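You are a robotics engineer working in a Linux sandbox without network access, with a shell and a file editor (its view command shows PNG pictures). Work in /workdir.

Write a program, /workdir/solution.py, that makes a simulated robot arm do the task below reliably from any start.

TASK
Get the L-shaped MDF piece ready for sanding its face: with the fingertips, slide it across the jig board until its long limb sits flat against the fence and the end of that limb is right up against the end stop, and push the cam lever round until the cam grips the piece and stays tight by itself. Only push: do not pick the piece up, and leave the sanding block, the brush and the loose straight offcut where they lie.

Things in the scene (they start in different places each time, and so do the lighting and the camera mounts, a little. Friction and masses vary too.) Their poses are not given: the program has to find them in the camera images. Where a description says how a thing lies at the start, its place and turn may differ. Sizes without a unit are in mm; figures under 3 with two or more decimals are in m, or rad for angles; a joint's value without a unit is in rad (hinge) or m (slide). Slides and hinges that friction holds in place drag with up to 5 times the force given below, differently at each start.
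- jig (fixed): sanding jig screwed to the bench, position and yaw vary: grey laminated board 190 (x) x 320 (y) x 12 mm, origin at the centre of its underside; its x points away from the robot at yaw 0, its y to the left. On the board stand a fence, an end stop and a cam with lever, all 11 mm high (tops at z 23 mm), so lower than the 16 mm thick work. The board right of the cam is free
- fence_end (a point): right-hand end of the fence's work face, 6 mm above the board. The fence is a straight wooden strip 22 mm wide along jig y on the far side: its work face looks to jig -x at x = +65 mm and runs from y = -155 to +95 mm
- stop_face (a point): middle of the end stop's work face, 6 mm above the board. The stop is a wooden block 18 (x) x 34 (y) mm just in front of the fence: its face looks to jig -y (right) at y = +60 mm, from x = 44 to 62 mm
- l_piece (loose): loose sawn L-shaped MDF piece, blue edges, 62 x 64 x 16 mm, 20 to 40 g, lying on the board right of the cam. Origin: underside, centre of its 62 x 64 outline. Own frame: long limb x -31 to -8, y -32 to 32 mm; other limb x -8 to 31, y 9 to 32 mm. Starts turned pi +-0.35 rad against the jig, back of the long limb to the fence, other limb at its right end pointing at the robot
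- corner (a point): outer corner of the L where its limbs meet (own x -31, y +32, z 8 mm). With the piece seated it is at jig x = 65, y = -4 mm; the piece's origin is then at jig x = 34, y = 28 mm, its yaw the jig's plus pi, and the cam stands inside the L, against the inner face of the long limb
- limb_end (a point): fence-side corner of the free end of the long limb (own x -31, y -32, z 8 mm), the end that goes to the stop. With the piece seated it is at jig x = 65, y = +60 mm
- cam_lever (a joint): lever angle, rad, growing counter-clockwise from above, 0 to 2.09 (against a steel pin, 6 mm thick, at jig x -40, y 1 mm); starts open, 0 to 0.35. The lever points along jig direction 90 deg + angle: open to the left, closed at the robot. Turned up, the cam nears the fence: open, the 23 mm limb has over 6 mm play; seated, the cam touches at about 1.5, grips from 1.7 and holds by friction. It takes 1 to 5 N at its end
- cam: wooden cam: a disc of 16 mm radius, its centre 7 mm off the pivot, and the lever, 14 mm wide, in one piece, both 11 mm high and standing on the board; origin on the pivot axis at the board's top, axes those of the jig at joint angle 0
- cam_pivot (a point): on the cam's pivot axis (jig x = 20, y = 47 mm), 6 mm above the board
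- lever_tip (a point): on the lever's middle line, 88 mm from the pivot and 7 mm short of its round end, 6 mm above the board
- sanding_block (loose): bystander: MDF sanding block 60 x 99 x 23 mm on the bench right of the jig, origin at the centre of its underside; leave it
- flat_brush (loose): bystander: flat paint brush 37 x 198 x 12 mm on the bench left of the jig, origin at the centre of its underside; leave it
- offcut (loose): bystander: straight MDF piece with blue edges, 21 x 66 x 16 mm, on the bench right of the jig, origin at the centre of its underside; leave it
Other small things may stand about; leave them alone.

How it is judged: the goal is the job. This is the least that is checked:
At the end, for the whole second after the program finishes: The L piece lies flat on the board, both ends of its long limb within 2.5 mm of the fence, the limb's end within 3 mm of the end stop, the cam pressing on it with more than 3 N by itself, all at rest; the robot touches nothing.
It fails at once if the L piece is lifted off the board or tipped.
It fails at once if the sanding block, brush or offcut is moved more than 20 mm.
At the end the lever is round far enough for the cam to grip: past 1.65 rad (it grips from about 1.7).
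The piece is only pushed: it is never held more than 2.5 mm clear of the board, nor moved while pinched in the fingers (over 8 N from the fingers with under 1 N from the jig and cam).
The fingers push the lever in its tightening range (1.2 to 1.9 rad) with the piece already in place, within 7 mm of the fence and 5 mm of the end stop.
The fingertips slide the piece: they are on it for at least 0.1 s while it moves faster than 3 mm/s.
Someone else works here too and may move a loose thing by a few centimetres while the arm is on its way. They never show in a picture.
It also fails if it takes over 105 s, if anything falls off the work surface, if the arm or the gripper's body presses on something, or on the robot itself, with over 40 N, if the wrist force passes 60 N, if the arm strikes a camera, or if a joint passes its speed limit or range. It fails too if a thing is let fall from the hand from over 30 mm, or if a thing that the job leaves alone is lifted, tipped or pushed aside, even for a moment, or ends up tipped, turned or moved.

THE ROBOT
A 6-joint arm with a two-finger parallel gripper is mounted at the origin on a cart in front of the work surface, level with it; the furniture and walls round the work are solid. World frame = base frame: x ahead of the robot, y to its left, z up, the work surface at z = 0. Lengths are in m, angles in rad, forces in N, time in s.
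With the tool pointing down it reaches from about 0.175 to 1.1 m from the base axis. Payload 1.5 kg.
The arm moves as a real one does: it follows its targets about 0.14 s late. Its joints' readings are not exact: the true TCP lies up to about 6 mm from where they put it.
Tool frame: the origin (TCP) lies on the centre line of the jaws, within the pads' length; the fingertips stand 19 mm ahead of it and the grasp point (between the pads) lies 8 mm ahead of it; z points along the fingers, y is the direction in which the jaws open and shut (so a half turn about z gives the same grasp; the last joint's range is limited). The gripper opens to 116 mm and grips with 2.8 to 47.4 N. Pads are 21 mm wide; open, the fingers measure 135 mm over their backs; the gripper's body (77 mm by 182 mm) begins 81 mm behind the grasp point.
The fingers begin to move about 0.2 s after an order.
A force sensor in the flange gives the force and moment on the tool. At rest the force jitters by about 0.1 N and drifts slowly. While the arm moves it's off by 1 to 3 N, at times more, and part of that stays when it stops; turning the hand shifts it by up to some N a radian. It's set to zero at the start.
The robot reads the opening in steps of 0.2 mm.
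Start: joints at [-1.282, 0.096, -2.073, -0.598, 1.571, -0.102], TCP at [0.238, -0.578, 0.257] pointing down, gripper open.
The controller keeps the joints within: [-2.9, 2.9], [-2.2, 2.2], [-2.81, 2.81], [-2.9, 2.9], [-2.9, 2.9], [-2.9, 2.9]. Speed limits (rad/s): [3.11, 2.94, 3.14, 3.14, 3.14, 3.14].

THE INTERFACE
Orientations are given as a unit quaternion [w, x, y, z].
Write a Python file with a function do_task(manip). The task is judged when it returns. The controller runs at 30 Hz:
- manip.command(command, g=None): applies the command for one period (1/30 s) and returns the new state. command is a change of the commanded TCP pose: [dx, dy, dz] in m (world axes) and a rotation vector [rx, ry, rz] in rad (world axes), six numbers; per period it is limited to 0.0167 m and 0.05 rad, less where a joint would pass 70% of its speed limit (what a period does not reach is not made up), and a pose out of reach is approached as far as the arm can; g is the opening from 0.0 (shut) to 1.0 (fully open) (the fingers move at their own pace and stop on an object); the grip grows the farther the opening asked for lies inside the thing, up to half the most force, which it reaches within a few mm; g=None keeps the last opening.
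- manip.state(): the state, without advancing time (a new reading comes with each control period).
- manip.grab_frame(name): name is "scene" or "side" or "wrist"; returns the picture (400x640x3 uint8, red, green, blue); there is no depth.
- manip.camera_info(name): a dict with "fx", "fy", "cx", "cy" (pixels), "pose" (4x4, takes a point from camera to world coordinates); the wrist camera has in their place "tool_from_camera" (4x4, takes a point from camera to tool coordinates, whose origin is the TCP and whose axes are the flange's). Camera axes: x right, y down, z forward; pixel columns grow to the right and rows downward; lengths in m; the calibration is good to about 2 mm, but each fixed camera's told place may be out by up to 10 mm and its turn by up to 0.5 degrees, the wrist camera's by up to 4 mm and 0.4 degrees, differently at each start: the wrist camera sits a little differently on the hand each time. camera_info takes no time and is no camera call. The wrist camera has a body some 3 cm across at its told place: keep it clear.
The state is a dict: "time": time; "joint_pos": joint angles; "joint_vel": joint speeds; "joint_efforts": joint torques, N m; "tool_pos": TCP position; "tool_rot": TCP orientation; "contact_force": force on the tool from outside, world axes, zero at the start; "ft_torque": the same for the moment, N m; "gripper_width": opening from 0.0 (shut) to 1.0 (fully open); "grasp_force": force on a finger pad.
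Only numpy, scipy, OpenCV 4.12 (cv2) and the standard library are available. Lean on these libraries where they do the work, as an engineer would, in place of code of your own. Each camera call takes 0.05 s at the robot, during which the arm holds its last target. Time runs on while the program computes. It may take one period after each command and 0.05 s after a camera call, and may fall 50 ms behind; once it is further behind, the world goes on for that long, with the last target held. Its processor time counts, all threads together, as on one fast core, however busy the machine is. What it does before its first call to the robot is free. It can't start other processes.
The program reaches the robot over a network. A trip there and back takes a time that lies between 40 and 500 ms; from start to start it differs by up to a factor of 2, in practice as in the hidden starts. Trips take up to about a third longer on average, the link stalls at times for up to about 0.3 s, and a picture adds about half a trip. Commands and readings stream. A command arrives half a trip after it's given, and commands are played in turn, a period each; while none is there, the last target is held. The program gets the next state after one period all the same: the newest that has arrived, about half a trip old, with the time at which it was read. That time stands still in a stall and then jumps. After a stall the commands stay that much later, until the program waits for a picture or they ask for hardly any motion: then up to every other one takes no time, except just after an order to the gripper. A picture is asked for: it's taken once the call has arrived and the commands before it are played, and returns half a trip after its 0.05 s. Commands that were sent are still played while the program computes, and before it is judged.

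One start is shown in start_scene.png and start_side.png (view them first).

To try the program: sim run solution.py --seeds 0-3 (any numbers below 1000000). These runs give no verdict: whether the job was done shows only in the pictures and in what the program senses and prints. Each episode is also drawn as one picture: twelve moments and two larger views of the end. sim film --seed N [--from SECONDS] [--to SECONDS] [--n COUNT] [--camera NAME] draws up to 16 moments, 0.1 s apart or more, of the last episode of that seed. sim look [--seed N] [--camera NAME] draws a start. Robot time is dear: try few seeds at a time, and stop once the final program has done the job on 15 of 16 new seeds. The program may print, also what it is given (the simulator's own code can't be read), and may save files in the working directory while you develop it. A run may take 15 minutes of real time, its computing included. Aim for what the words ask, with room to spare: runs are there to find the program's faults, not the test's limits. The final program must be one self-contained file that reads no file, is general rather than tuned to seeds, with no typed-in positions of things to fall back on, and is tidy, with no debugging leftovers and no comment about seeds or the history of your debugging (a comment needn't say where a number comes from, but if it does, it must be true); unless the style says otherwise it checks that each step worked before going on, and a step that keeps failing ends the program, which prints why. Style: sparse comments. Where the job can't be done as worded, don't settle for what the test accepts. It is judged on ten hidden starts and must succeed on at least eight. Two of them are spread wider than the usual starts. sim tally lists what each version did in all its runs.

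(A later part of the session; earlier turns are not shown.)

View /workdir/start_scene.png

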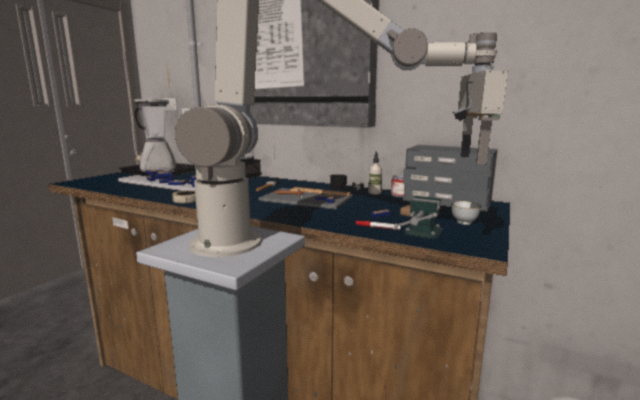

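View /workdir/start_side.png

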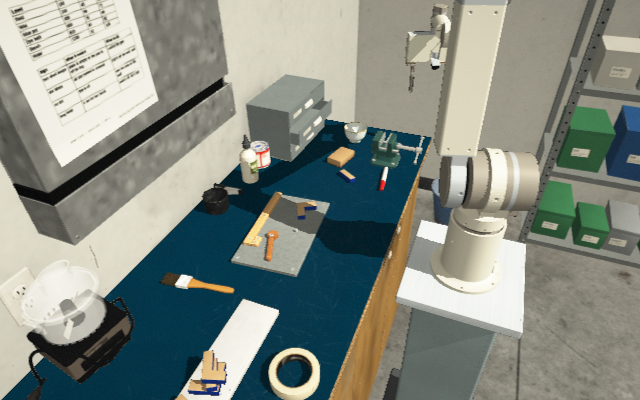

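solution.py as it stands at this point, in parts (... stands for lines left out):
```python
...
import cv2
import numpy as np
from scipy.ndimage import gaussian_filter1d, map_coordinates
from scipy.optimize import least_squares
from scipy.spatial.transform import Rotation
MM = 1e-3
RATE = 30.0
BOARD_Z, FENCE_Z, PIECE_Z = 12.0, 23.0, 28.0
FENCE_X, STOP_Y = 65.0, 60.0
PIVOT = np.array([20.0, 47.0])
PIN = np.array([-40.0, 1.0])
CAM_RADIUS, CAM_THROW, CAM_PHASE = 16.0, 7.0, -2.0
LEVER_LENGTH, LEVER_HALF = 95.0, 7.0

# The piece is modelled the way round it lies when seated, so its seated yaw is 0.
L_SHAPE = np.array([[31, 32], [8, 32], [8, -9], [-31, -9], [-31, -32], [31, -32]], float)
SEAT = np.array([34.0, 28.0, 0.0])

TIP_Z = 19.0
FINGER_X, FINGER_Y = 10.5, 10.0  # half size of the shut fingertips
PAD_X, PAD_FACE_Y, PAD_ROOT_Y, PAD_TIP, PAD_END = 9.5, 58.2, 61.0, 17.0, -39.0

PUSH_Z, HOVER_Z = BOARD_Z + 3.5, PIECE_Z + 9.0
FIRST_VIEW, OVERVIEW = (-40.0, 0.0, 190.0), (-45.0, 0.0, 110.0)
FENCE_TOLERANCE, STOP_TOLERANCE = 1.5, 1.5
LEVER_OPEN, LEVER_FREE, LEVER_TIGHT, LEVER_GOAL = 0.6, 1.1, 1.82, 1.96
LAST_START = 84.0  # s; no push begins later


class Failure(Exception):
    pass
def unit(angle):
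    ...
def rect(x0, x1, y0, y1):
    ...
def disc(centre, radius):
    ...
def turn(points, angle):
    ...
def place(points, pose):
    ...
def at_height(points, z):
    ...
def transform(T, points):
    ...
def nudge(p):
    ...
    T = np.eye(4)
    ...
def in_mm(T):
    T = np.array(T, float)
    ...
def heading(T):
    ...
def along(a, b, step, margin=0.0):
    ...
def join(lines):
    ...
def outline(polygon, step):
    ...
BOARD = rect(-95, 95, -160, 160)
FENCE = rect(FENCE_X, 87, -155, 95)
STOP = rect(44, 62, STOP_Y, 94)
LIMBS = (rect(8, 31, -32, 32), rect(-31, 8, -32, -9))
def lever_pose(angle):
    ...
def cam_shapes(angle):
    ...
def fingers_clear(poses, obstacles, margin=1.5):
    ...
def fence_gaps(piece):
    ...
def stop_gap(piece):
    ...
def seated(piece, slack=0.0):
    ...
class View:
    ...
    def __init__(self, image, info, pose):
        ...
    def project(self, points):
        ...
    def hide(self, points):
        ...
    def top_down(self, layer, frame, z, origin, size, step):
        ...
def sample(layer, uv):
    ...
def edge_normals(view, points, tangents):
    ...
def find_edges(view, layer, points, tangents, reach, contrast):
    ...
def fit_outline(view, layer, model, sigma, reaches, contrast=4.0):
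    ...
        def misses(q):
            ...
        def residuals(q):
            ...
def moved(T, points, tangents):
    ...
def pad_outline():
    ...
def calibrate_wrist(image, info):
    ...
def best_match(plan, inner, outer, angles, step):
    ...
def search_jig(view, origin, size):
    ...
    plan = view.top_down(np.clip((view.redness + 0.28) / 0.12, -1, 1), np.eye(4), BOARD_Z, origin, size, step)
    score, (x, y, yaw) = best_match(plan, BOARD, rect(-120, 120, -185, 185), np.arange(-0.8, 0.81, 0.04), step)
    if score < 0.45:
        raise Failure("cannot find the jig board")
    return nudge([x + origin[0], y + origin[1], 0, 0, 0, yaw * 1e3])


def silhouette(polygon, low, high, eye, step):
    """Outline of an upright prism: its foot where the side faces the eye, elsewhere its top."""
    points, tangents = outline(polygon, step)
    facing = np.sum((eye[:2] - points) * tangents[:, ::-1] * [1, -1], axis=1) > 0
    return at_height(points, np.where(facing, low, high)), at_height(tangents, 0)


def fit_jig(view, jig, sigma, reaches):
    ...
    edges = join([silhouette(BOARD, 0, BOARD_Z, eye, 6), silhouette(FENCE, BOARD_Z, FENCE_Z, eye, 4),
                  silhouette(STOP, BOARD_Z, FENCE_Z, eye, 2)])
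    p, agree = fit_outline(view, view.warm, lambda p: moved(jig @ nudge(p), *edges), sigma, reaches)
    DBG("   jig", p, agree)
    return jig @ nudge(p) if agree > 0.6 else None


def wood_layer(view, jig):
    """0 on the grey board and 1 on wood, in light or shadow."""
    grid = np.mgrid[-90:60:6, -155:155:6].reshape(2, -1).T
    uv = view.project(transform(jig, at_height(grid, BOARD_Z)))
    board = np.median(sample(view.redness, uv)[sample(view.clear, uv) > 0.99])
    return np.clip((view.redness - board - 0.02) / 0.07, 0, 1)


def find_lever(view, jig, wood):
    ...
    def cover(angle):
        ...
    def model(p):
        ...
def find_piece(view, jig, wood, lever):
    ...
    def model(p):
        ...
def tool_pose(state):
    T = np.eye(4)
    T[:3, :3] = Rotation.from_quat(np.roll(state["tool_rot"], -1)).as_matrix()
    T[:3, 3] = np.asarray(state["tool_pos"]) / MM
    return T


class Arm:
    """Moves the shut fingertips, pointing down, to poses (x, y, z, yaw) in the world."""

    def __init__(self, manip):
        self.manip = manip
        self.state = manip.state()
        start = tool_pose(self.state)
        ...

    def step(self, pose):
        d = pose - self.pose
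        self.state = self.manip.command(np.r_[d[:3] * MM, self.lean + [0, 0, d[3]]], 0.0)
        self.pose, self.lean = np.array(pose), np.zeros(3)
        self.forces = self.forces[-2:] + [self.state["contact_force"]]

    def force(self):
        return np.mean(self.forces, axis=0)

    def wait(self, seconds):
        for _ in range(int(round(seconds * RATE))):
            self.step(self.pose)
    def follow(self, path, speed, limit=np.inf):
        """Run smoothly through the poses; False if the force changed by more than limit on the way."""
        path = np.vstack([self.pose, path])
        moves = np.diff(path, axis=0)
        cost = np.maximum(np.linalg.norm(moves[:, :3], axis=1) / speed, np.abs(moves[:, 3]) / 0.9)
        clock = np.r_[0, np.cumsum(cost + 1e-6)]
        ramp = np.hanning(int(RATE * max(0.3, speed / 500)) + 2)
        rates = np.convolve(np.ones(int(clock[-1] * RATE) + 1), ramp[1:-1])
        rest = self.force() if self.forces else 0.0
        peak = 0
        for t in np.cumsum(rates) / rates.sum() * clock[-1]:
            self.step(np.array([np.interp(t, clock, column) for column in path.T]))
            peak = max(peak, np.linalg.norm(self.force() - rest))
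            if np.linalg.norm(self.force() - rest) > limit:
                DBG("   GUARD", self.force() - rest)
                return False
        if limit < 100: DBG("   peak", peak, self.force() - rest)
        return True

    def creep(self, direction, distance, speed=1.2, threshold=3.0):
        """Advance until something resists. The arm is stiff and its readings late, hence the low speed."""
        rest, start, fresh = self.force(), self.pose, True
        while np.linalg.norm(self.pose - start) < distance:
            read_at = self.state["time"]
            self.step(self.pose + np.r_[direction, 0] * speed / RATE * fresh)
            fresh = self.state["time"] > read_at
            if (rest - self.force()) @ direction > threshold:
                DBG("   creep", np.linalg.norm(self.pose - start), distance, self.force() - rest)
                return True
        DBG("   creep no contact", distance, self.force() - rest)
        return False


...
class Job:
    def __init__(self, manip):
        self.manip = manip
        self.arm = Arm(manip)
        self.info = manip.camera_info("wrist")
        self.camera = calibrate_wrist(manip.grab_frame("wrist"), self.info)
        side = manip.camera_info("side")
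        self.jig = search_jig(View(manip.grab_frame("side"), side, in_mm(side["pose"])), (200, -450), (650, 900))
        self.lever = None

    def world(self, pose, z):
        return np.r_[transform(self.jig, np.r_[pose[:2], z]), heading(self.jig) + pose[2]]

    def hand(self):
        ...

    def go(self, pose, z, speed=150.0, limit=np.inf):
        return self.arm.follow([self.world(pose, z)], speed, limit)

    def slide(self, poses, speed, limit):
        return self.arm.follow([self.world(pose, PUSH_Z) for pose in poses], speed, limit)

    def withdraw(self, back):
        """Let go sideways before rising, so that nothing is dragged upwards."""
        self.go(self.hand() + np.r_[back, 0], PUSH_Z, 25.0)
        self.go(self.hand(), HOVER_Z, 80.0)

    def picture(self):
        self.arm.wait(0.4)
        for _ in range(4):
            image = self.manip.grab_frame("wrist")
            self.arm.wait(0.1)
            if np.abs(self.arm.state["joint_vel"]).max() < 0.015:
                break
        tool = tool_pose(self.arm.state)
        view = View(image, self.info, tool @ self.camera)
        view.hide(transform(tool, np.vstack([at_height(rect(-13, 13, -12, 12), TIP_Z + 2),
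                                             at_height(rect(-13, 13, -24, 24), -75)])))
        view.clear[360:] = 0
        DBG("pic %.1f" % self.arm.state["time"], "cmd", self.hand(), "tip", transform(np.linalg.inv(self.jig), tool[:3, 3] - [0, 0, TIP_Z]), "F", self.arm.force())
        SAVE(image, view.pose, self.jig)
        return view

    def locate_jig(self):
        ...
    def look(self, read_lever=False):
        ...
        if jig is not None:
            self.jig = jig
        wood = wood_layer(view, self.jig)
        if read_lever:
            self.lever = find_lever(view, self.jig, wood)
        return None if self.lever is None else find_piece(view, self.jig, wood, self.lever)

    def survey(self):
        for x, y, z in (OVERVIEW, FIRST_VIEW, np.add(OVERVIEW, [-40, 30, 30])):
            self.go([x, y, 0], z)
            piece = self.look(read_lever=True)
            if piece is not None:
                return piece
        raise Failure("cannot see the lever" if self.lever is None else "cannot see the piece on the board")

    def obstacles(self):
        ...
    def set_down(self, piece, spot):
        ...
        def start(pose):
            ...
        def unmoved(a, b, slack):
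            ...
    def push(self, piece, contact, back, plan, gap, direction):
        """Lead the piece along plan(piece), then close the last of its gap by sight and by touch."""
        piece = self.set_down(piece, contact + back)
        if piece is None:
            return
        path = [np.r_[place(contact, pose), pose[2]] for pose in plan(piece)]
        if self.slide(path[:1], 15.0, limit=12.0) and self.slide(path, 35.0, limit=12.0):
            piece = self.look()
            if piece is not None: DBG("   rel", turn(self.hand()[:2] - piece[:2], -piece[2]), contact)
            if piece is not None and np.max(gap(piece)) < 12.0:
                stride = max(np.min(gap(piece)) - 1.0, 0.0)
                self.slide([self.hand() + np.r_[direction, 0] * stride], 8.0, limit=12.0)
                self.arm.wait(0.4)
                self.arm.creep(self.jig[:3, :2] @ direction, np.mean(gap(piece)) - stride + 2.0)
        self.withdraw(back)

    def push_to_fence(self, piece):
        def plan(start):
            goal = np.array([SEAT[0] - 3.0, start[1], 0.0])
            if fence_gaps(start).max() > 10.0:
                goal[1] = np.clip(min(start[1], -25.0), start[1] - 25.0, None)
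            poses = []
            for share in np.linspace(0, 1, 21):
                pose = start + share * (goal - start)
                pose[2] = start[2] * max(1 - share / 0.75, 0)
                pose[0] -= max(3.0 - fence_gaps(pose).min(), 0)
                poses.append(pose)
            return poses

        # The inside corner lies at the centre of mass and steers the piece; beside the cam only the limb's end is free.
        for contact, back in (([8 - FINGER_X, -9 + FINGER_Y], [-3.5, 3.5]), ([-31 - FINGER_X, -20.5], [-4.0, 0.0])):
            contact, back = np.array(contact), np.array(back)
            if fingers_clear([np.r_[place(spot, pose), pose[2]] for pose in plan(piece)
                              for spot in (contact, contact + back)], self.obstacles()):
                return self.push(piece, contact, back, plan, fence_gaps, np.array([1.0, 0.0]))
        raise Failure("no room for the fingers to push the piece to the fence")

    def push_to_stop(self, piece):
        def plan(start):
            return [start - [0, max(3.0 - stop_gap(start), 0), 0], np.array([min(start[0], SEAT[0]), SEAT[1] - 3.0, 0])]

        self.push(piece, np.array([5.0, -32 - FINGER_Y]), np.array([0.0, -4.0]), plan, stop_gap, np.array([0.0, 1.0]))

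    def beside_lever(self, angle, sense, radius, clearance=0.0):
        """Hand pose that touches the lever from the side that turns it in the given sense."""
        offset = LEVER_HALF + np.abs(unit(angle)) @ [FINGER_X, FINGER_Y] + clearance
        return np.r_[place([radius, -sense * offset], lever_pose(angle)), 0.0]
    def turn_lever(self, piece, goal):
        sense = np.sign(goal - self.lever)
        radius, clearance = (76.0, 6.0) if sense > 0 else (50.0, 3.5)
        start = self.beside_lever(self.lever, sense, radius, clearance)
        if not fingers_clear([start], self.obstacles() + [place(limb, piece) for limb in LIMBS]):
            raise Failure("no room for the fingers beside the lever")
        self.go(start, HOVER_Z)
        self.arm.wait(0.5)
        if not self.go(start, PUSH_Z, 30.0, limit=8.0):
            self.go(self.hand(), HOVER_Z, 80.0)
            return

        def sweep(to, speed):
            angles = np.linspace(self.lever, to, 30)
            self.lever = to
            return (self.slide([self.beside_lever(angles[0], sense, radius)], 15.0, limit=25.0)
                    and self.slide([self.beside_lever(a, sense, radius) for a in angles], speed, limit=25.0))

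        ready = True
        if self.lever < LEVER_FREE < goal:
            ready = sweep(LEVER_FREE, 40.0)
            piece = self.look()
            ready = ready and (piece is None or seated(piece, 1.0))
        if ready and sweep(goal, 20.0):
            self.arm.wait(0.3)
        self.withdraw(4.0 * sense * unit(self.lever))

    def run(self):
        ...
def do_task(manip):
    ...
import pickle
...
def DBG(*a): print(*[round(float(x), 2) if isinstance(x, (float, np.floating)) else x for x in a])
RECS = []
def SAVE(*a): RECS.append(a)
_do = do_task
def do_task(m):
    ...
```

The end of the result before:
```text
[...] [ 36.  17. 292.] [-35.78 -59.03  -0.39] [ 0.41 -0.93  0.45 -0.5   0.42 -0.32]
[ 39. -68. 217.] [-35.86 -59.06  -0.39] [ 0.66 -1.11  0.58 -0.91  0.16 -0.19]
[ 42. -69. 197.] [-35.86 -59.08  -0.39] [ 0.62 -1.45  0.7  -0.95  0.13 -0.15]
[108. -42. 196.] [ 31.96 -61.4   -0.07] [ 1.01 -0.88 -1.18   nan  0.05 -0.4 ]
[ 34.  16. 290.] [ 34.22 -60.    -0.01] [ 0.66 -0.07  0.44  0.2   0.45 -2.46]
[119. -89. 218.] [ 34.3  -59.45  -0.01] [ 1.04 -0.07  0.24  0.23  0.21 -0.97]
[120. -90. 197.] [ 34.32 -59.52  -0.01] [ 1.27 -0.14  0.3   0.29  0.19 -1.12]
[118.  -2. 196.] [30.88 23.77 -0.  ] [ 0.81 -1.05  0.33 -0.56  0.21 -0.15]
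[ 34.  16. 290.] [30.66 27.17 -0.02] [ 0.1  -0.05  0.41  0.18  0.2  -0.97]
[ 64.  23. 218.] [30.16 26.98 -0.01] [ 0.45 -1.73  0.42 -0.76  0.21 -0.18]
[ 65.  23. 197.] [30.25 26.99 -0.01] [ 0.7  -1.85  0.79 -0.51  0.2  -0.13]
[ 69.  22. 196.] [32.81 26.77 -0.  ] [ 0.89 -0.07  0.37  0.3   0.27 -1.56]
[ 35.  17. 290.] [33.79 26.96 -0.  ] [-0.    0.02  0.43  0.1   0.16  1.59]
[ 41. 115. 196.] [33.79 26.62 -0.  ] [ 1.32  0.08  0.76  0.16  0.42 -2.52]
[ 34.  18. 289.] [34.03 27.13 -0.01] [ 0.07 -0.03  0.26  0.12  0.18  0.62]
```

```bash
cd /workdir; cat > t4.py <<'E'
import dev,pickle
from dev import *
dev.DBG=lambda *a:None
r=pickle.load(open('d/p5216.pkl','rb')); info=r[1]['info']
C=calibrate_wrist(r[1]['im'],info); v=View(r[1]['im'],info,C)
for side in (1,-1):
  o=[]
  for z in (17,14,10,5,0,-5,-10,-20,-30):
    ys=np.arange(63,78,.05); P=np.c_[np.full_like(ys,10.5),side*ys,np.full_like(ys,z)]
    w=gaussian_filter1d(sample(v.warm,v.project(P)),4,order=1); o.append(ys[w.argmin()]-58)
  print(np.array(o))
si=r[0]['info']; T=in_mm(si['pose'])
def ray(u,vv): return T[:3,:3]@[(u-si['cx'])/si['fx'],(vv-si['cy'])/si['fy'],1]
for n,b,t in (('bottle',(250,178),(246,135)),('can',(262,163),(260,144)),('cup',(216,206),(214,190))):
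    d=ray(*b); p=T[:3,3]-d*T[2,3]/d[2]; d=ray(*t); print(n,p,(T[:3,3]+d*(p[1]-T[1,3])/d[1]))
E
python3 t4.py
```

```text
[ 9.85  9.85  9.95 10.35 10.3  10.6  10.75 10.95 11.15]
[ 9.6   9.8  10.05  9.95 10.1  10.25 10.25 10.5  10.75]
bottle [ 733.39 -138.68    0.  ] [ 727.67 -138.68  168.59]
can [ 739.51 -238.6     0.  ] [ 739.49 -238.6    78.89]
cup [757.75  37.24   0.  ] [753.51  37.24  63.71]
```

```bash
cd /workdir; python3 - <<'E'
s=open('dev.py').read()
def rep(a,b,n=1):
    global s
    assert s.count(a)>=1,a
    s=s.replace(a,b)
def block(a,b,new):
    global s
    i=s.index(a); j=s.index(b,i); s=s[:i]+new+s[j:]
rep("[[31, 32], [8, 32], [8, -9], [-31, -9], [-31, -32], [31, -32]], float)","[[31, 32.3], [8.6, 32.3], [8.6, -9], [-30.7, -9], [-30.7, -32.3], [31, -32.3]])")
rep("PUSH_Z, HOVER_Z = BOARD_Z + 3.5, PIECE_Z + 9.0","""# The piece stands taller than fence and stop, and tips over them if pressed at its top edge.
# The fingers therefore lean, tips first, and touch it low down.
LEAN = 0.13
PUSH_Z, HOVER_Z = BOARD_Z + 3.8, PIECE_Z + 9.0""")
rep("FINGER_X, FINGER_Y = 10.5, 10.0","FINGER_X, FINGER_Y = 10.5, 9.7")
rep("STOP_TOLERANCE = 1.5, 1.5","STOP_TOLERANCE = 1.5, 1.7")
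block("def silhouette","def wood_layer",'''def top_edges(polygon, z, eye, step):
    """Those top edges of an upright prism whose side is turned away from the eye."""
    points, tangents = outline(polygon, step)
    away = np.sum((eye[:2] - points) * tangents[:, ::-1] * [1, -1], axis=1) < 2.0
    return at_height(points[away], z), at_height(tangents[away], 0)


def fit_jig(view, jig, sigma, reaches):
    eye = transform(np.linalg.inv(jig), view.pose[:3, 3])
    edges = join([top_edges(BOARD, BOARD_Z, eye, 6), top_edges(FENCE, FENCE_Z, eye, 4),
                  top_edges(STOP, FENCE_Z, eye, 2)])
    p, agree = fit_outline(view, view.warm, lambda p: moved(jig @ nudge(p), *edges), sigma, reaches)
    DBG("   jig", p, agree)
    return jig @ nudge(p) if agree > 0.6 else None


''')
block("class Arm:","    def force(self)",'''def fingertips(tool):
    return transform(tool, np.array([0, 0, TIP_Z]))


class Arm:
    """Moves the shut fingertips to poses (x, y, z, yaw, forward lean, leftward lean) in the world."""

    def __init__(self, manip):
        self.manip = manip
        self.state = manip.state()
        tool = tool_pose(self.state)
        self.pose = np.r_[fingertips(tool), heading(tool), 0, 0]
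        self.tcp, self.rotation = tool[:3, 3], Rotation.from_matrix(tool[:3, :3])
        self.forces = [self.state["contact_force"]]

    def step(self, pose):
        rotation = Rotation.from_euler("xyz", [np.pi + pose[5], -pose[4], pose[3]])
        tcp = pose[:3] - rotation.apply([0, 0, TIP_Z])
        self.state = self.manip.command(np.r_[(tcp - self.tcp) * MM, (rotation * self.rotation.inv()).as_rotvec()], 0.0)
        self.pose, self.tcp, self.rotation = pose, tcp, rotation
        self.forces = self.forces[-2:] + [self.state["contact_force"]]

''')
rep("np.abs(moves[:, 3]) / 0.9","np.linalg.norm(moves[:, 3:], axis=1) / 0.8")
rep("self.force() if self.forces else 0.0","self.force()")
rep("np.r_[direction, 0] * speed / RATE * fresh","np.r_[direction, 0, 0, 0] * speed / RATE * fresh")
rep("speed=1.2, threshold=3.0","speed=1.0, threshold=2.0")
rep("heading(self.jig) + pose[2]]","heading(self.jig) + pose[2], self.lean]")
rep("        self.lever = None\n","        self.lever = None\n        self.lean = np.zeros(2)\n")
rep("tool[:3, 3] - [0, 0, TIP_Z]),","fingertips(tool)),")
block("    def withdraw","    def picture",'''    def withdraw(self, *steps):
        """Let go before rising, so that nothing is dragged upwards."""
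        for step, speed in zip(steps, (8.0, 25.0)):
            self.go(self.hand() + np.r_[step, 0], PUSH_Z, speed)
        self.arm.wait(0.15)
        self.go(self.hand(), HOVER_Z, 80.0)

''')
rep("    def survey(self):\n","    def survey(self):\n        self.lean = np.zeros(2)\n")
rep("        piece = self.set_down(piece, contact + back)","        self.lean = LEAN * direction\n        piece = self.set_down(piece, contact + back)")
rep("        self.withdraw(back)","        self.withdraw(-3.0 * direction, back + 3.0 * direction)")
rep("[8 - FINGER_X, -9 + FINGER_Y], [-3.5, 3.5]), ([-31 - FINGER_X, -20.5], [-4.0, 0.0])","[8.6 - FINGER_X, -8.5 + FINGER_Y], [-4.0, 3.5]), ([-30.7 - FINGER_X, -20.5], [-4.0, 0.0])")
rep("-32 - FINGER_Y]), np.array([0.0, -4.0])","-32.3 - FINGER_Y]), np.array([0.0, -4.0])")
rep("self.withdraw(4.0 * sense * unit(self.lever))","self.withdraw(*[2.0 * sense * unit(self.lever)] * 2)")
rep("SEAT = np.array([34.0, 28.0, 0.0])","SEAT = np.array([FENCE_X, STOP_Y]) - L_SHAPE[0]")
rep("        return False\n\n\n# ---------------------------------------------------------------- the job","        return False\n\n\n# ---------------------------------------------------------------- the job")
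rep('''DBG("   creep", np.linalg.norm(self.pose - start), distance, self.force() - rest)''','''DBG("   creep %.1f" % self.state["time"], np.linalg.norm(self.pose - start), distance, self.force() - rest)''')
open('dev.py','w').write(s)
E
sim run dev.py --seeds 0-2 | grep -v -e '^       peak 0' 
```

```text
seed 0: ran (50.47 s, 0.12 s of it while the program computed)
  peaks (forces smoothed over 0.04 s; joint_speed as a share of its limit): {'wrist_N': 7.49, 'joint_speed': 0.26}
  printed:
    pic 4.2 cmd [-40.  -0.  -0.] tip [-39.88  -0.57 190.74] F [-5.67 -1.73 -0.23]
       jig [-1.11  2.34  4.46  0.67 -7.51  7.94] 0.98
    pic 5.7 cmd [-45.   0.   0.] tip [-44.52  -0.31 110.99] F [-5.17 -1.52  0.08]
       jig [-0.48 -1.59 -0.69 -0.27 -0.3  -1.54] 0.98
       lever 0.19 0.98 1.0
       piece [-31.97 -92.61   0.42] 0.46 1.0 [81.94 55.44] 110.43
    ==  fence gaps 81.9 and 55.4 mm, stop gap 110.4 mm, lever at 0.19 rad
    pic 7.5 cmd [-39.28 -90.74   0.42] tip [-38.85 -91.07  38.29] F [-6.69 -3.47 -0.73]
       jig [-0.17  0.16 -0.45  0.1   0.01 -0.34] 0.97
       piece [-31.92 -92.61   0.42] 0.35 1.0 [81.85 55.42] 110.45
    pic 9.5 cmd [-39.23 -90.73   0.42] tip [-38.95 -91.22  16.65] F [-6.74 -3.73 -0.58]
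       jig [ 0.19 -0.12  0.09 -0.02 -0.01 -0.04] 0.96
       piece [-31.9  -92.59   0.42] 0.33 1.0 [81.85 55.38] 110.43
       peak 2.16 [0.96 1.91 0.11]
    pic 13.0 cmd [ 29.1  -91.39   0.  ] tip [ 29.25 -91.79  16.56] F [-5.51 -1.44 -0.62]
       jig [-0.01 -0.13  0.09  0.04 -0.27  0.27] 1.0
       piece [ 31.81 -92.8   -0.01] 0.26 0.99 [1.74 2.64] 120.63
       rel [-2.74  1.5 ] [-1.9  1.2]
       creep 16.0 2.27 3.45 [-2.06 -0.06  0.3 ]
    pic 19.7 cmd [-45.   0.   0.] tip [-45.13  -0.53 110.48] F [-5.2 -1.2 -0.1]
       jig [ 1.76  1.19  1.34 -0.08 -0.27  0.74] 0.97
       lever 0.19 0.98 1.0
       piece [ 34.05 -91.37  -0.  ] 0.41 1.0 [-0.16  0.06] 119.1
    ==  fence gaps -0.2 and 0.1 mm, stop gap 119.1 mm, lever at 0.19 rad
    pic 21.8 cmd [  38.9  -137.38   -0.  ] tip [  39.02 -137.59   37.85] F [-5.46 -1.11  0.42]
       jig [-1.24 -1.8   0.13 -0.04 -0.07 -0.88] 1.0
       piece [ 34.03 -91.19   0.  ] 0.36 0.99 [-0.02 -0.04] 118.88
    pic 23.9 cmd [  39.04 -137.19    0.  ] tip [  39.52 -137.6    16.72] F [-5.41 -1.38  0.61]
       jig [ 0.03 -0.02  0.   -0.01 -0.    0.06] 1.0
       piece [ 34.08 -91.22   0.  ] 0.37 0.89 [-0.05 -0.1 ] 118.9
    pic 28.7 cmd [ 39.  -17.3   0. ] tip [ 39.22 -17.71  16.56] F [-5.36 -1.83  0.51]
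       jig [-0.02  0.05 -0.5  -0.65 -0.02  0.44] 1.0
       piece [33.75 23.84 -0.  ] 0.31 1.0 [0.22 0.27] 3.87
       rel [  5.29 -41.21] [  5. -42.]
       creep 31.9 2.1 3.0 [-0.42 -2.11  0.31]
    pic 35.4 cmd [-45.   0.   0.] tip [-44.61  -0.53 110.85] F [-5.19 -1.63 -0.21]
       jig [-0.38  1.62 -0.4   0.3  -0.22  0.6 ] 0.98
       lever 0.19 0.97 1.0
       piece [33.98 27.64  0.  ] 0.39 1.0 [ 0.04 -0.01] 0.03
    ==  fence gaps 0.0 and -0.0 mm, stop gap 0.0 mm, lever at 0.19 rad
       peak 1.09 [ 0.38 -0.02 -0.36]
    pic 41.7 cmd [-38.48  99.66   0.  ] tip [-38.26  99.27  16.54] F [-5.09 -0.31 -0.24]
       jig [ 0.07  0.25 -0.03  0.01  0.06 -0.72] 1.0
       piece [33.9  27.43 -0.  ] 0.39 1.0 [0.04 0.16] 0.29
       peak 3.12 [ 2.34  2.07 -0.07]
    pic 49.1 cmd [-45.   0.   0.] tip [-45.16  -0.33 110.43] F [-5.28 -1.4   0.03]
       jig [ 0.67 -0.55  0.31  0.12 -0.13 -0.4 ] 0.98
       lever 1.94 0.99 1.0
       piece [34.19 27.55 -0.  ] 0.38 1.0 [-0.2  -0.19] 0.15
    ==  fence gaps -0.2 and -0.2 mm, stop gap 0.1 mm, lever at 1.94 rad
    Clamped: fence gaps -0.2 and -0.2 mm, stop gap 0.1 mm, lever at 1.94 rad
    tag 5216
seed 1: ran (48.97 s, 0.24 s of it while the program computed)
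  peaks (forces smoothed over 0.04 s; joint_speed as a share of its limit): {'wrist_N': 4.97, 'joint_speed': 0.28}
  printed:
    pic 4.1 cmd [-40.  -0.  -0.] tip [-40.08  -0.62 190.73] F [ 1.09  4.96 -0.36]
       jig [-0.65  1.15  3.64 -2.55 -3.45 21.01] 0.98
    pic 5.6 cmd [-45.  -0.   0.] tip [-44.59  -0.45 111.09] F [1.44 5.11 0.46]
       jig [-0.82 -0.97 -0.63 -0.11 -0.29 -1.91] 0.98
       lever 0.2 1.0 1.0
       piece [-35.69 -58.8   -0.4 ] 0.47 1.0 [59.64 84.52] 92.31
    ==  fence gaps 59.6 and 84.5 mm, stop gap 92.3 mm, lever at 0.20 rad
    pic 7.3 cmd [-39.33 -52.2   -0.4 ] tip [-39.09 -52.71  38.39] F [1.34 3.54 0.55]
       jig [ 0.33  0.06  0.07  0.22 -0.2   0.34] 1.0
       piece [-35.57 -58.75  -0.4 ] 0.35 1.0 [59.52 84.42] 92.26
    pic 9.3 cmd [-39.2  -52.14  -0.4 ] tip [-39.13 -52.85  16.65] F [1.17 3.7  0.84]
       jig [-0.05  0.04 -0.26  0.04 -0.09  0.04] 1.0
       piece [-35.59 -58.72  -0.39] 0.34 1.0 [59.56 84.39] 92.21
       peak 1.34 [-0.01  0.94 -0.15]
    pic 12.8 cmd [ 29.1  -57.52   0.  ] tip [ 29.1  -57.81  16.57] F [0.57 4.73 0.81]
       jig [-0.11  0.21  0.28  0.01 -0.08 -0.5 ] 0.98
       piece [ 31.77 -61.16  -0.06] 0.26 1.0 [0.21 4.37] 89.48
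       rel [-2.75  3.27] [-1.9  1.2]
       creep 16.3 2.73 4.29 [-2.65  0.1   1.06]
    pic 19.8 cmd [-45.   0.   0.] tip [-45.01  -0.36 110.68] F [ 1.46  4.64 -0.05]
       jig [ 0.44  0.07  0.28 -0.08 -0.25  0.81] 0.97
       lever 0.2 1.0 1.0
       piece [ 33.8  -62.34  -0.  ] 0.38 1.0 [0.1  0.31] 90.07
    ==  fence gaps 0.1 and 0.3 mm, stop gap 90.1 mm, lever at 0.20 rad
    pic 21.9 cmd [  38.65 -108.36   -0.  ] tip [  38.69 -108.6    38.06] F [1.19 4.9  0.31]
       jig [ 0.19 -1.25  0.02 -0.05 -0.01 -1.24] 1.0
       piece [ 33.75 -61.93  -0.  ] 0.35 1.0 [0.19 0.31] 89.65
       peak 1.0 [ 0.25 -0.13  0.2 ]
    pic 23.9 cmd [  38.66 -107.94   -0.  ] tip [  38.95 -108.48   16.73] F [1.39 4.52 0.58]
       jig [-0.57  0.65 -0.02  0.07 -0.03  0.23] 1.0
       piece [ 33.8  -62.17  -0.  ] 0.36 1.0 [0.12 0.28] 89.89
    pic 27.9 cmd [ 38.8 -17.3   0. ] tip [ 39.04 -17.83  16.89] F [ 1.27  4.3  -0.14]
       jig [ 0.16  0.44 -0.31 -0.49 -0.16  0.69] 1.0
       piece [32.42 23.47 -0.  ] 0.3 1.0 [1.54 1.61] 4.24
       rel [  6.26 -41.24] [  5. -42.]
       creep 30.4 1.43 3.0 [-0.17 -2.4  -0.15]
    pic 33.9 cmd [-45.  -0.   0.] tip [-44.75  -0.58 110.85] F [ 1.66  4.76 -0.  ]
       jig [-0.23  0.66  0.05  0.04 -0.19  0.95] 0.98
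       lever 0.2 1.0 1.0
       piece [32.96 27.68 -0.  ] 0.38 1.0 [0.92 1.16] 0.05
    ==  fence gaps 0.9 and 1.2 mm, stop gap 0.1 mm, lever at 0.20 rad
       peak 1.58 [ 0.07  0.46 -0.41]
    pic 40.2 cmd [-38.48  99.66   0.  ] tip [-38.34  99.18  16.59] F [ 1.71  5.71 -0.08]
       jig [ 0.73  0.5   0.24  0.11 -0.02 -0.38] 0.83
       piece [32.92 27.15 -0.  ] 0.39 1.0 [0.98 1.18] 0.58
       peak 3.61 [0.67 3.46 0.57]
    pic 47.6 cmd [-45.   0.   0.] tip [-45.41  -0.29 110.22] F [1.09 4.85 0.16]
       jig [ 0.58 -1.47  0.51 -0.44 -0.28 -0.71] 0.94
       lever 1.95 0.99 1.0
       piece [33.92 27.62 -0.  ] 0.37 1.0 [-0.03  0.19] 0.11
    ==  fence gaps -0.0 and 0.2 mm, stop gap 0.1 mm, lever at 1.95 rad
    Clamped: fence gaps -0.0 and 0.2 mm, stop gap 0.1 mm, lever at 1.95 rad
    tag 6985
seed 2: ran (62.36 s, 0.21 s of it while the program computed)
  peaks (forces smoothed over 0.04 s; joint_speed as a share of its limit): {'wrist_N': 7.53, 'joint_speed': 0.24}
  printed:
    pic 4.1 cmd [-40.  -0.  -0.] tip [-39.87  -0.82 190.76] F [-0.11  0.91  0.17]
       jig [-0.94  2.01  4.6  -3.83 -7.27 -4.59] 0.98
    pic 5.7 cmd [-45.  -0.   0.] tip [-44.61  -0.34 110.89] F [-0.07  1.3   0.38]
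       jig [-1.16 -0.53 -0.78 -0.2  -0.31 -0.72] 0.98
       lever 0.1 0.95 1.0
       piece [-20.29 -73.51  -0.23] 0.47 1.0 [47.81 62.38] 103.98
    ==  fence gaps 47.8 and 62.4 mm, stop gap 104.0 mm, lever at 0.10 rad
    pic 7.5 cmd [-24.98 -67.6   -0.23] tip [-24.8  -68.03  38.31] F [-0.37  1.19  0.36]
       jig [ 0.15  0.12  0.09  0.23 -0.41 -0.13] 0.99
       piece [-19.99 -73.53  -0.23] 0.35 1.0 [47.53 62.04] 103.99
    pic 9.6 cmd [-24.69 -67.63  -0.23] tip [-24.46 -68.15  16.62] F [0.18 0.98 0.48]
       jig [-0.15  0.21 -0.   -0.05 -0.16  0.1 ] 0.96
       piece [-20.12 -73.57  -0.23] 0.33 1.0 [47.64 62.18] 104.03
    pic 12.7 cmd [ 29.1  -72.37   0.  ] tip [ 29.21 -72.78  16.54] F [-0.35  1.08  0.19]
       jig [ 0.14  0.67 -0.43  0.1  -0.11  0.25] 0.98
       piece [ 31.8  -77.17  -0.07] 0.27 1.0 [0.08 4.46] 105.53
       rel [-3.13  3.92] [-1.9  1.2]
       creep 16.4 2.97 4.27 [-1.91  1.19  0.55]
    pic 20.1 cmd [-45.  -0.   0.] tip [-44.85  -0.57 110.4 ] F [ 0.25  1.09 -0.23]
       jig [ 0.18 -0.64  0.47 -0.24 -0.16  0.06] 0.98
       lever 0.1 0.94 1.0
       piece [ 34.08 -77.88  -0.  ] 0.41 1.0 [-0.14 -0.01] 105.6
    ==  fence gaps -0.1 and -0.0 mm, stop gap 105.6 mm, lever at 0.10 rad
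    pic 22.3 cmd [  38.99 -123.89   -0.  ] tip [  39.45 -124.26   38.09] F [-0.12  1.26  0.23]
       jig [ 0.07 -0.54 -0.02 -0.04  0.   -0.21] 1.0
       piece [ 33.78 -77.79  -0.  ] 0.37 1.0 [0.11 0.33] 105.52
    pic 24.3 cmd [  38.63 -123.81   -0.  ] tip [  39.02 -124.35   16.71] F [-0.17  1.24  0.72]
       jig [ 0.01  0.07 -0.01  0.    0.    0.25] 1.0
       piece [ 33.79 -77.78  -0.  ] 0.37 1.0 [0.11 0.31] 105.51
       peak 1.27 [ 0.1  -0.34 -0.6 ]
    pic 28.9 cmd [ 38.79 -17.3    0.  ] tip [ 39.08 -17.74  16.69] F [0.13 0.85 0.5 ]
       jig [-0.2   0.1  -0.39 -0.5   0.03  0.63] 1.0
       piece [32.12 23.74 -0.  ] 0.31 1.0 [1.8  1.96] 3.98
       rel [  6.96 -41.15] [  5. -42.]
       creep 31.8 1.83 3.0 [-0.55 -1.96 -0.56]
    pic 35.3 cmd [-45.  -0.   0.] tip [-44.53  -0.5  110.74] F [ 0.07  0.85 -0.11]
       jig [ 0.3   0.7   0.53 -0.01 -0.24 -0.11] 0.98
       lever 0.1 0.94 1.0
       piece [32.38 27.58 -0.  ] 0.41 1.0 [1.55 1.69] 0.14
    ==  fence gaps 1.5 and 1.7 mm, stop gap 0.1 mm, lever at 0.10 rad
    pic 36.9 cmd [-12.86   7.18  -0.  ] tip [-13.     6.71  37.89] F [-0.17  1.27  0.02]
       jig [ 0.28  0.04 -0.48 -0.21 -0.02 -1.57] 1.0
       piece [32.52 27.67  0.  ] 0.4 0.99 [1.5  1.46] 0.01
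    pic 38.9 cmd [-12.67   7.14   0.  ] tip [-12.41   6.82  16.66] F [-0.13  1.26  0.54]
       jig [-0.6   0.25  0.07  0.18 -0.04  0.42] 1.0
       piece [32.33 27.34 -0.  ] 0.38 1.0 [1.63 1.72] 0.37
    pic 40.4 cmd [-10.2    6.84   0.  ] tip [-9.87  6.54 16.67] F [-0.16  0.95  0.16]
       jig [-0.15 -0.   -0.1   0.09  0.19  0.02] 1.0
       piece [32.66 27.34 -0.  ] 0.37 1.0 [1.31 1.37] 0.36
       rel [-42.7  -20.54] [-41.2 -20.5]
       creep 43.5 2.37 3.03 [-1.9   0.93  0.99]
    pic 46.8 cmd [-45.   0.   0.] tip [-45.18  -0.35 110.35] F [-0.31  1.51 -0.48]
       jig [ 1.29 -0.89  1.02 -0.21 -0.23  0.55] 0.98
       lever 0.1 0.94 1.0
       piece [33.99 27.53 -0.  ] 0.4 1.0 [0.01 0.01] 0.17
    ==  fence gaps 0.0 and 0.0 mm, stop gap 0.2 mm, lever at 0.10 rad
       peak 4.16 [ 3.13  0.1  -0.72]
    pic 53.4 cmd [-38.48  99.66   0.  ] tip [-38.22  99.41  16.6 ] F [ 2.56  1.77 -0.03]
       jig [-0.87  1.18 -0.03  0.01  0.01  0.25] 1.0
       piece [33.97 27.44 -0.  ] 0.39 1.0 [-0.03  0.08] 0.28
       peak 5.64 [ 1.75  5.35 -0.36]
    pic 60.9 cmd [-45.   0.   0.] tip [-45.02  -0.29 110.57] F [-0.26  1.46 -0.12]
       jig [ 0.88 -1.2   0.08 -0.11 -0.23 -0.38] 0.98
       lever 1.94 0.99 1.0
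       piece [34.05 27.58  0.  ] 0.38 1.0 [-0.05 -0.05] 0.11
    ==  fence gaps -0.0 and -0.1 mm, stop gap 0.1 mm, lever at 1.94 rad
    Clamped: fence gaps -0.0 and -0.1 mm, stop gap 0.1 mm, lever at 1.94 rad
    tag 7604
seed 0 drawn, picture: /workdir/pics/film_13_0.png
seed 1 drawn, picture: /workdir/pics/film_13_1.png
seed 2 drawn, picture: /workdir/pics/film_13_2.png
3 run
```

```bash
cd /workdir; for s in $(seq 100 159); do f=$(sim look --seed $s --camera side | awk '{print $2}'); mv $f lk/s$s.png;  f=$(sim look --seed $s --camera wrist | awk '{print $2}'); mv $f lk/w$s.png; done
cat > t5.py <<'E'
import dev,pickle
from dev import *
r=pickle.load(open('d/p5216.pkl','rb')); si=r[0]['info']; info=r[1]['info']
bm=dev.best_match; fo=dev.fit_outline; sc=[]
def b(*a): o=bm(*a); sc.append(o[0]); return o
def f(*a,**k): o=fo(*a,**k); sc.append(o[1]); return o
dev.best_match=b; dev.fit_outline=f
o=[]
for s in range(100,160):
    J=search_jig(View(cv2.imread(f'lk/s{s}.png')[:,:,::-1],si,in_mm(si['pose'])),(200,-450),(650,900))
    C=calibrate_wrist(cv2.imread(f'lk/w{s}.png')[:,:,::-1],info)
    o.append([s,*J[:2,3],heading(J),*sc[-2:],*transform(in_mm(info['tool_from_camera'])@np.linalg.inv(C),np.array([0,0,19.]))-[0,0,19]])
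o=np.array(o); print(o); print(o.min(0),o.max(0),o.mean(0))
E
python3 t5.py; sim film --seed 2 --from 10 --to 19 --n 16 --camera wrist
```

View /workdir/pics/film_13_2.png

```text
[[ 100.    520.    -90.     -0.24    0.77    0.97   -3.53    1.1     0.56]
 [ 101.    440.    102.      0.08    0.94    0.98   -2.53    1.84   -0.23]
 [ 102.    504.    -70.     -0.08    0.75    0.94    0.68    1.01    4.48]
 [ 103.    500.    -98.      0.16    0.88    0.96   -2.68    3.22    1.16]
 [ 104.    540.    -62.     -0.12    0.79    0.89   -2.76    0.48    0.01]
 [ 105.    448.    154.      0.      0.94    0.97   -0.      4.97    0.45]
 [ 106.    428.     -6.     -0.08    0.76    0.9    -0.57    1.74   -0.24]
 [ 107.    432.     26.      0.16    0.91    0.96   -0.78    2.38    2.67]
 [ 108.    532.   -138.      0.08    0.75    0.91   -3.71    0.96    3.19]
 [ 109.    428.     -2.     -0.08    0.88    0.96    0.02    5.2     0.45]
 [ 110.    584.     26.      0.      0.8     0.9    -3.07    1.46   -0.87]
 [ 111.    428.    -46.      0.04    0.88    0.87   -1.85    2.21    0.72]
 [ 112.    504.     74.     -0.24    0.83    0.89   -0.18    3.72    0.23]
 [ 113.    488.    -10.      0.      0.9     0.98    2.5     1.96    0.69]
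 [ 114.    496.    -46.      0.12    0.84    0.97   -2.08    1.45    3.24]
 [ 115.    572.     34.      0.16    0.9     0.96    0.8     1.15    5.28]
 [ 116.    508.      6.      0.16    0.73    0.97    2.38   -0.7     1.86]
 [ 117.    432.     46.     -0.04    0.74    0.91    0.63    1.67    4.58]
 [ 118.    504.     66.     -0.12    0.88    0.96   -0.65    0.1     2.31]
 [ 119.    504.     78.     -0.16    0.88    0.98   -5.09    2.41   -0.87]
 [ 120.    508.      6.      0.04    0.85    0.99   -0.29   -0.57    2.19]
 [ 121.    564.     38.      0.04    0.92    0.95    1.55    3.89   -0.33]
 [ 122.    492.     30.     -0.08    0.87    0.93   -2.19    1.98    3.37]
 [ 123.    528.   -158.     -0.08    0.71    0.89   -1.41    0.96   -0.44]
 [ 124.    524.    -50.      0.12    0.75    0.95   -3.13    1.74    2.5 ]
 [ 125.    496.    122.     -0.12    0.86    0.99   -0.81    2.81    0.66]
 [ 126.    488.     50.      0.16    0.89    0.94   -1.54    0.19    1.3 ]
 [ 127.    536.     58.      0.16    0.91    0.9    -2.04    0.11    2.93]
 [ 128.    508.     -2.     -0.04    0.91    0.9     1.75    3.54    1.03]
 [ 129.    508.    -98.      0.16    0.8     0.93   -2.49   -0.3     2.36]
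 [ 130.    480.   -154.     -0.08    0.73    0.94   -2.53    4.98    1.66]
 [ 131.    520.     90.     -0.16    0.87    0.96    0.88   -0.03    2.14]
 [ 132.    472.     22.      0.16    0.78    0.97   -0.66    2.87   -0.24]
 [ 133.    496.    -54.      0.      0.8     0.91    1.82    1.33   -0.25]
 [ 134.    516.    110.      0.08    0.94    0.91    1.08   -1.33    2.81]
 [ 135.    480.    -34.      0.16    0.85    0.89   -1.83    0.14    4.74]
 [ 136.    452.     -6.     -0.08    0.73    0.97    0.25   -1.89    2.96]
 [ 137.    424.   -162.      0.      0.71    0.94    2.79    2.81    1.52]
 [ 138.    452.    -18.      0.16    0.91    0.97    0.67   -3.51    0.94]
 [ 139.    464.     70.     -0.2     0.9     0.91   -2.86    0.57   -0.62]
 [ 140.    476.    -10.     -0.12    0.92    0.89   -0.57    0.34   -0.2 ]
 [ 141.    492.    106.     -0.08    0.79    0.91   -3.01    2.34   -1.69]
 [ 142.    472.   -106.      0.2     0.91    0.96   -3.34    2.57    0.35]
 [ 143.    552.      2.      0.      0.81    0.93   -1.74    1.97    3.78]
 [ 144.    588.    -38.     -0.12    0.77    0.97   -0.12    0.51    5.1 ]
 [ 145.    520.     90.     -0.08    0.7     0.96   -2.88    1.98   -2.05]
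 [ 146.    480.    -94.     -0.08    0.78    0.96   -2.99    4.93    1.14]
 [ 147.    480.    -86.     -0.24    0.85    0.98   -0.95    2.26    4.5 ]
 [ 148.    528.    106.      0.08    0.82    0.93    1.47    0.97    0.23]
 [ 149.    488.    -58.      0.04    0.89    0.96   -1.39    0.1    -2.22]
 [ 150.    452.     54.     -0.08    0.93    0.96   -0.87    1.9     3.22]
 [ 151.    480.     26.      0.08    0.76    0.91   -1.99   -0.87   -0.79]
 [ 152.    560.   -134.      0.      0.81    0.96    0.61    2.94   -1.67]
 [ 153.    528.     -6.      0.08    0.92    0.89   -0.14    2.29   -0.11]
 [ 154.    536.    -62.     -0.08    0.75    0.89   -1.01    0.08    1.12]
 [ 155.    524.      6.      0.08    0.8     0.94   -2.32    1.13    3.88]
 [ 156.    584.    -22.     -0.16    0.77    0.91   -2.61    2.34    2.42]
 [ 157.    452.    106.     -0.12    0.93    0.92   -0.91   -1.11    1.62]
 [ 158.    564.    -22.      0.12    0.92    0.97   -2.4     3.72    0.51]
 [ 159.    536.    -34.     -0.08    0.46    0.98    1.27   -1.28    3.93]]
[ 100.    424.   -162.     -0.24    0.46    0.87   -5.09   -3.51   -2.22] [159.   588.   154.     0.2    0.94   0.99   2.79   5.2    5.28] [129.5  499.87  -4.53  -0.01   0.83   0.94  -0.99   1.46   1.4 ]
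picture: /workdir/pics/part_1_2.png
```

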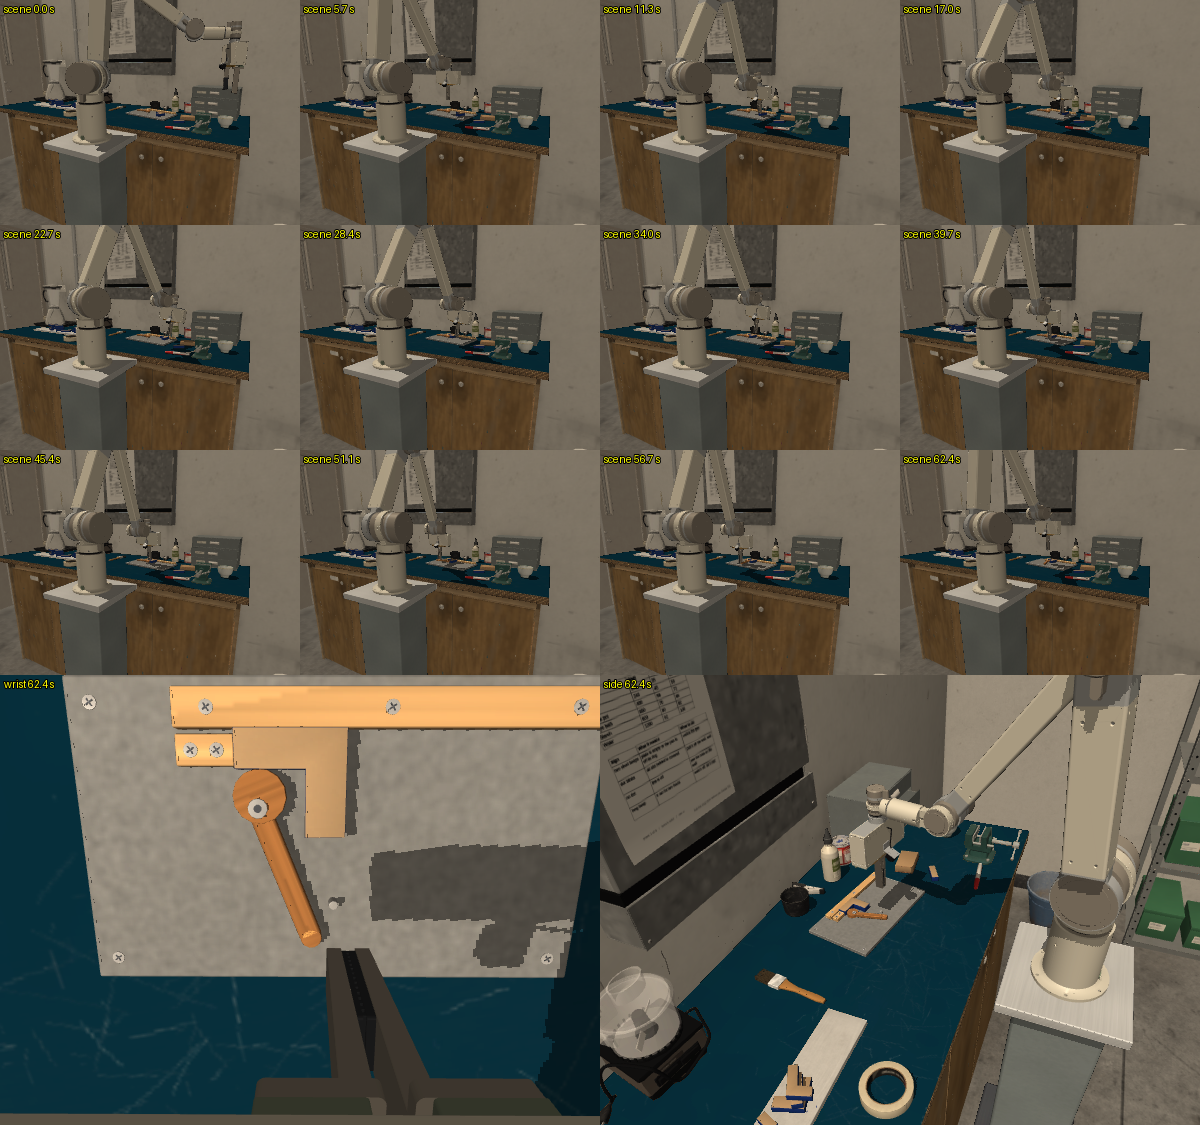

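```bash
cd /workdir; python3 -c "
import cv2,numpy as np
a=[cv2.imread(f'lk/s{i}.png') for i in (159,145,137,115)]
cv2.imwrite('m.png',np.vstack([np.hstack(a[:2]),np.hstack(a[2:])]))"
```

View /workdir/m.png

View /workdir/pics/part_1_2.png

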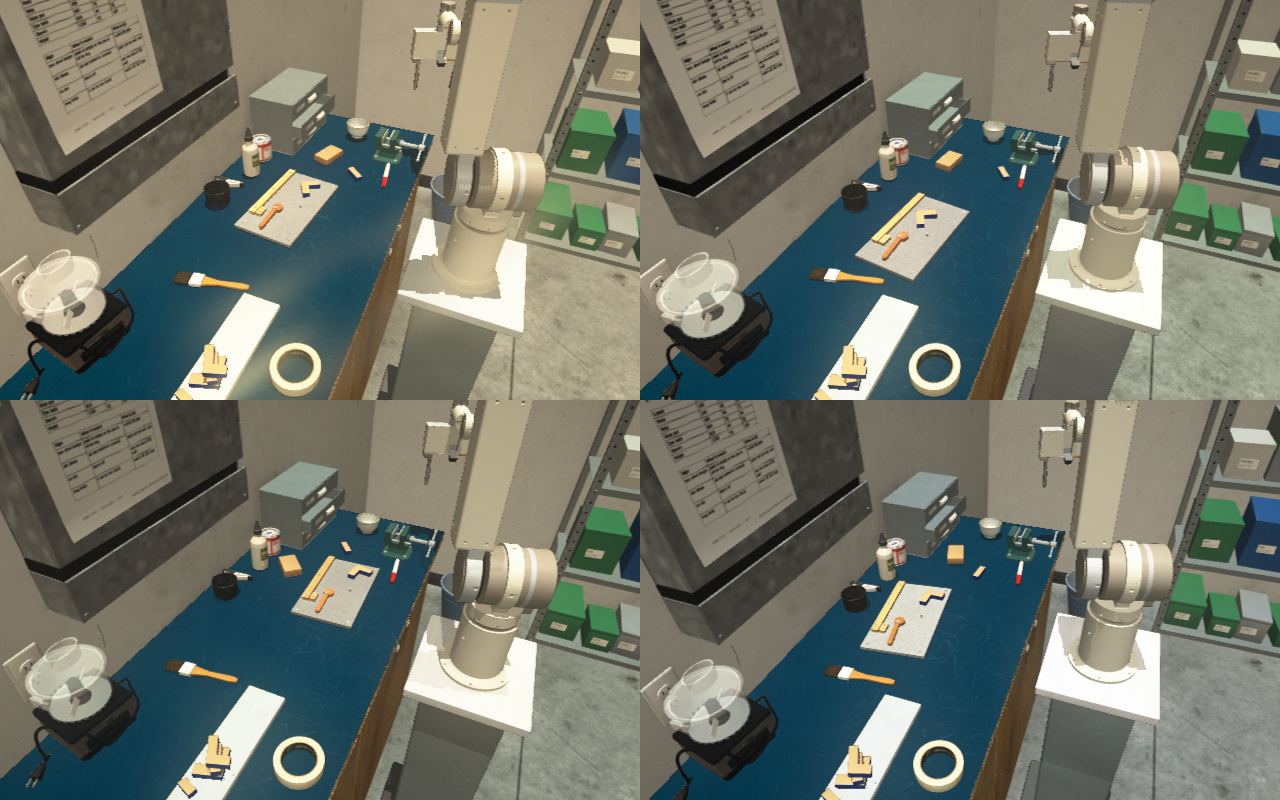

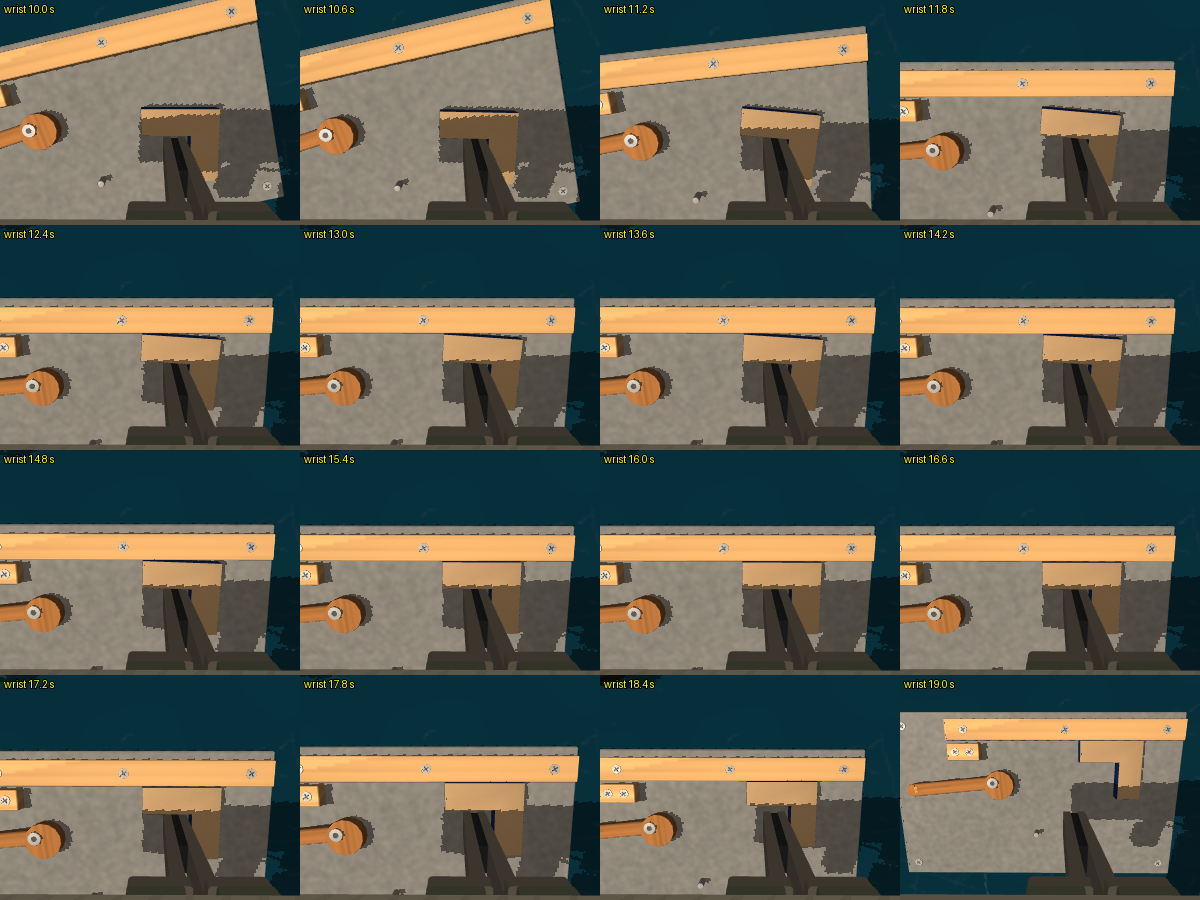

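```bash
cd /workdir; cat > t6.py <<'E'
import dev,pickle
from dev import *
r=pickle.load(open('d/p5216.pkl','rb')); si=r[0]['info']
for name,fn in (('old',lambda v:np.clip((v.redness+.28)/.12,-1,1)),('wide',lambda v:np.clip((v.redness+.25)/.3,-1,1)),('mid',lambda v:np.clip((v.redness+.2)/.2,-1,1)),('m2',lambda v:np.clip((v.redness+.17)/.12,-1,1))):
  o=[]
  for s in range(100,160):
    v=View(cv2.imread(f'lk/s{s}.png')[:,:,::-1],si,in_mm(si['pose']))
    plan=v.top_down(fn(v),np.eye(4),12,(200,-450),(650,900),4.)
    A=(BOARD, rect(-120, 120, -185, 185), np.arange(-0.8, 0.81, 0.04), 4.)
    a,p=best_match(plan,*A)
    cv2.fillPoly(plan,[np.int32(place(BOARD*1.05,p)/4)],-1); b,_=best_match(plan,*A); o.append((a,b))
  o=np.array(o); print(name,np.sort(o[:,0])[:5],np.sort(o[:,1])[-3:],np.sort(o[:,0]-o[:,1])[:4])
E
python3 t6.py
```

```text
old [0.46 0.7  0.71 0.71 0.73] [0.46 0.47 0.47] [0.07 0.26 0.29 0.31]
wide [0.48 0.59 0.61 0.62 0.63] [0.45 0.45 0.45] [0.14 0.21 0.26 0.27]
mid [0.61 0.73 0.74 0.75 0.75] [0.46 0.46 0.47] [0.23 0.32 0.33 0.33]
m2 [0.73 0.75 0.75 0.76 0.77] [0.46 0.46 0.47] [0.32 0.34 0.34 0.36]
```

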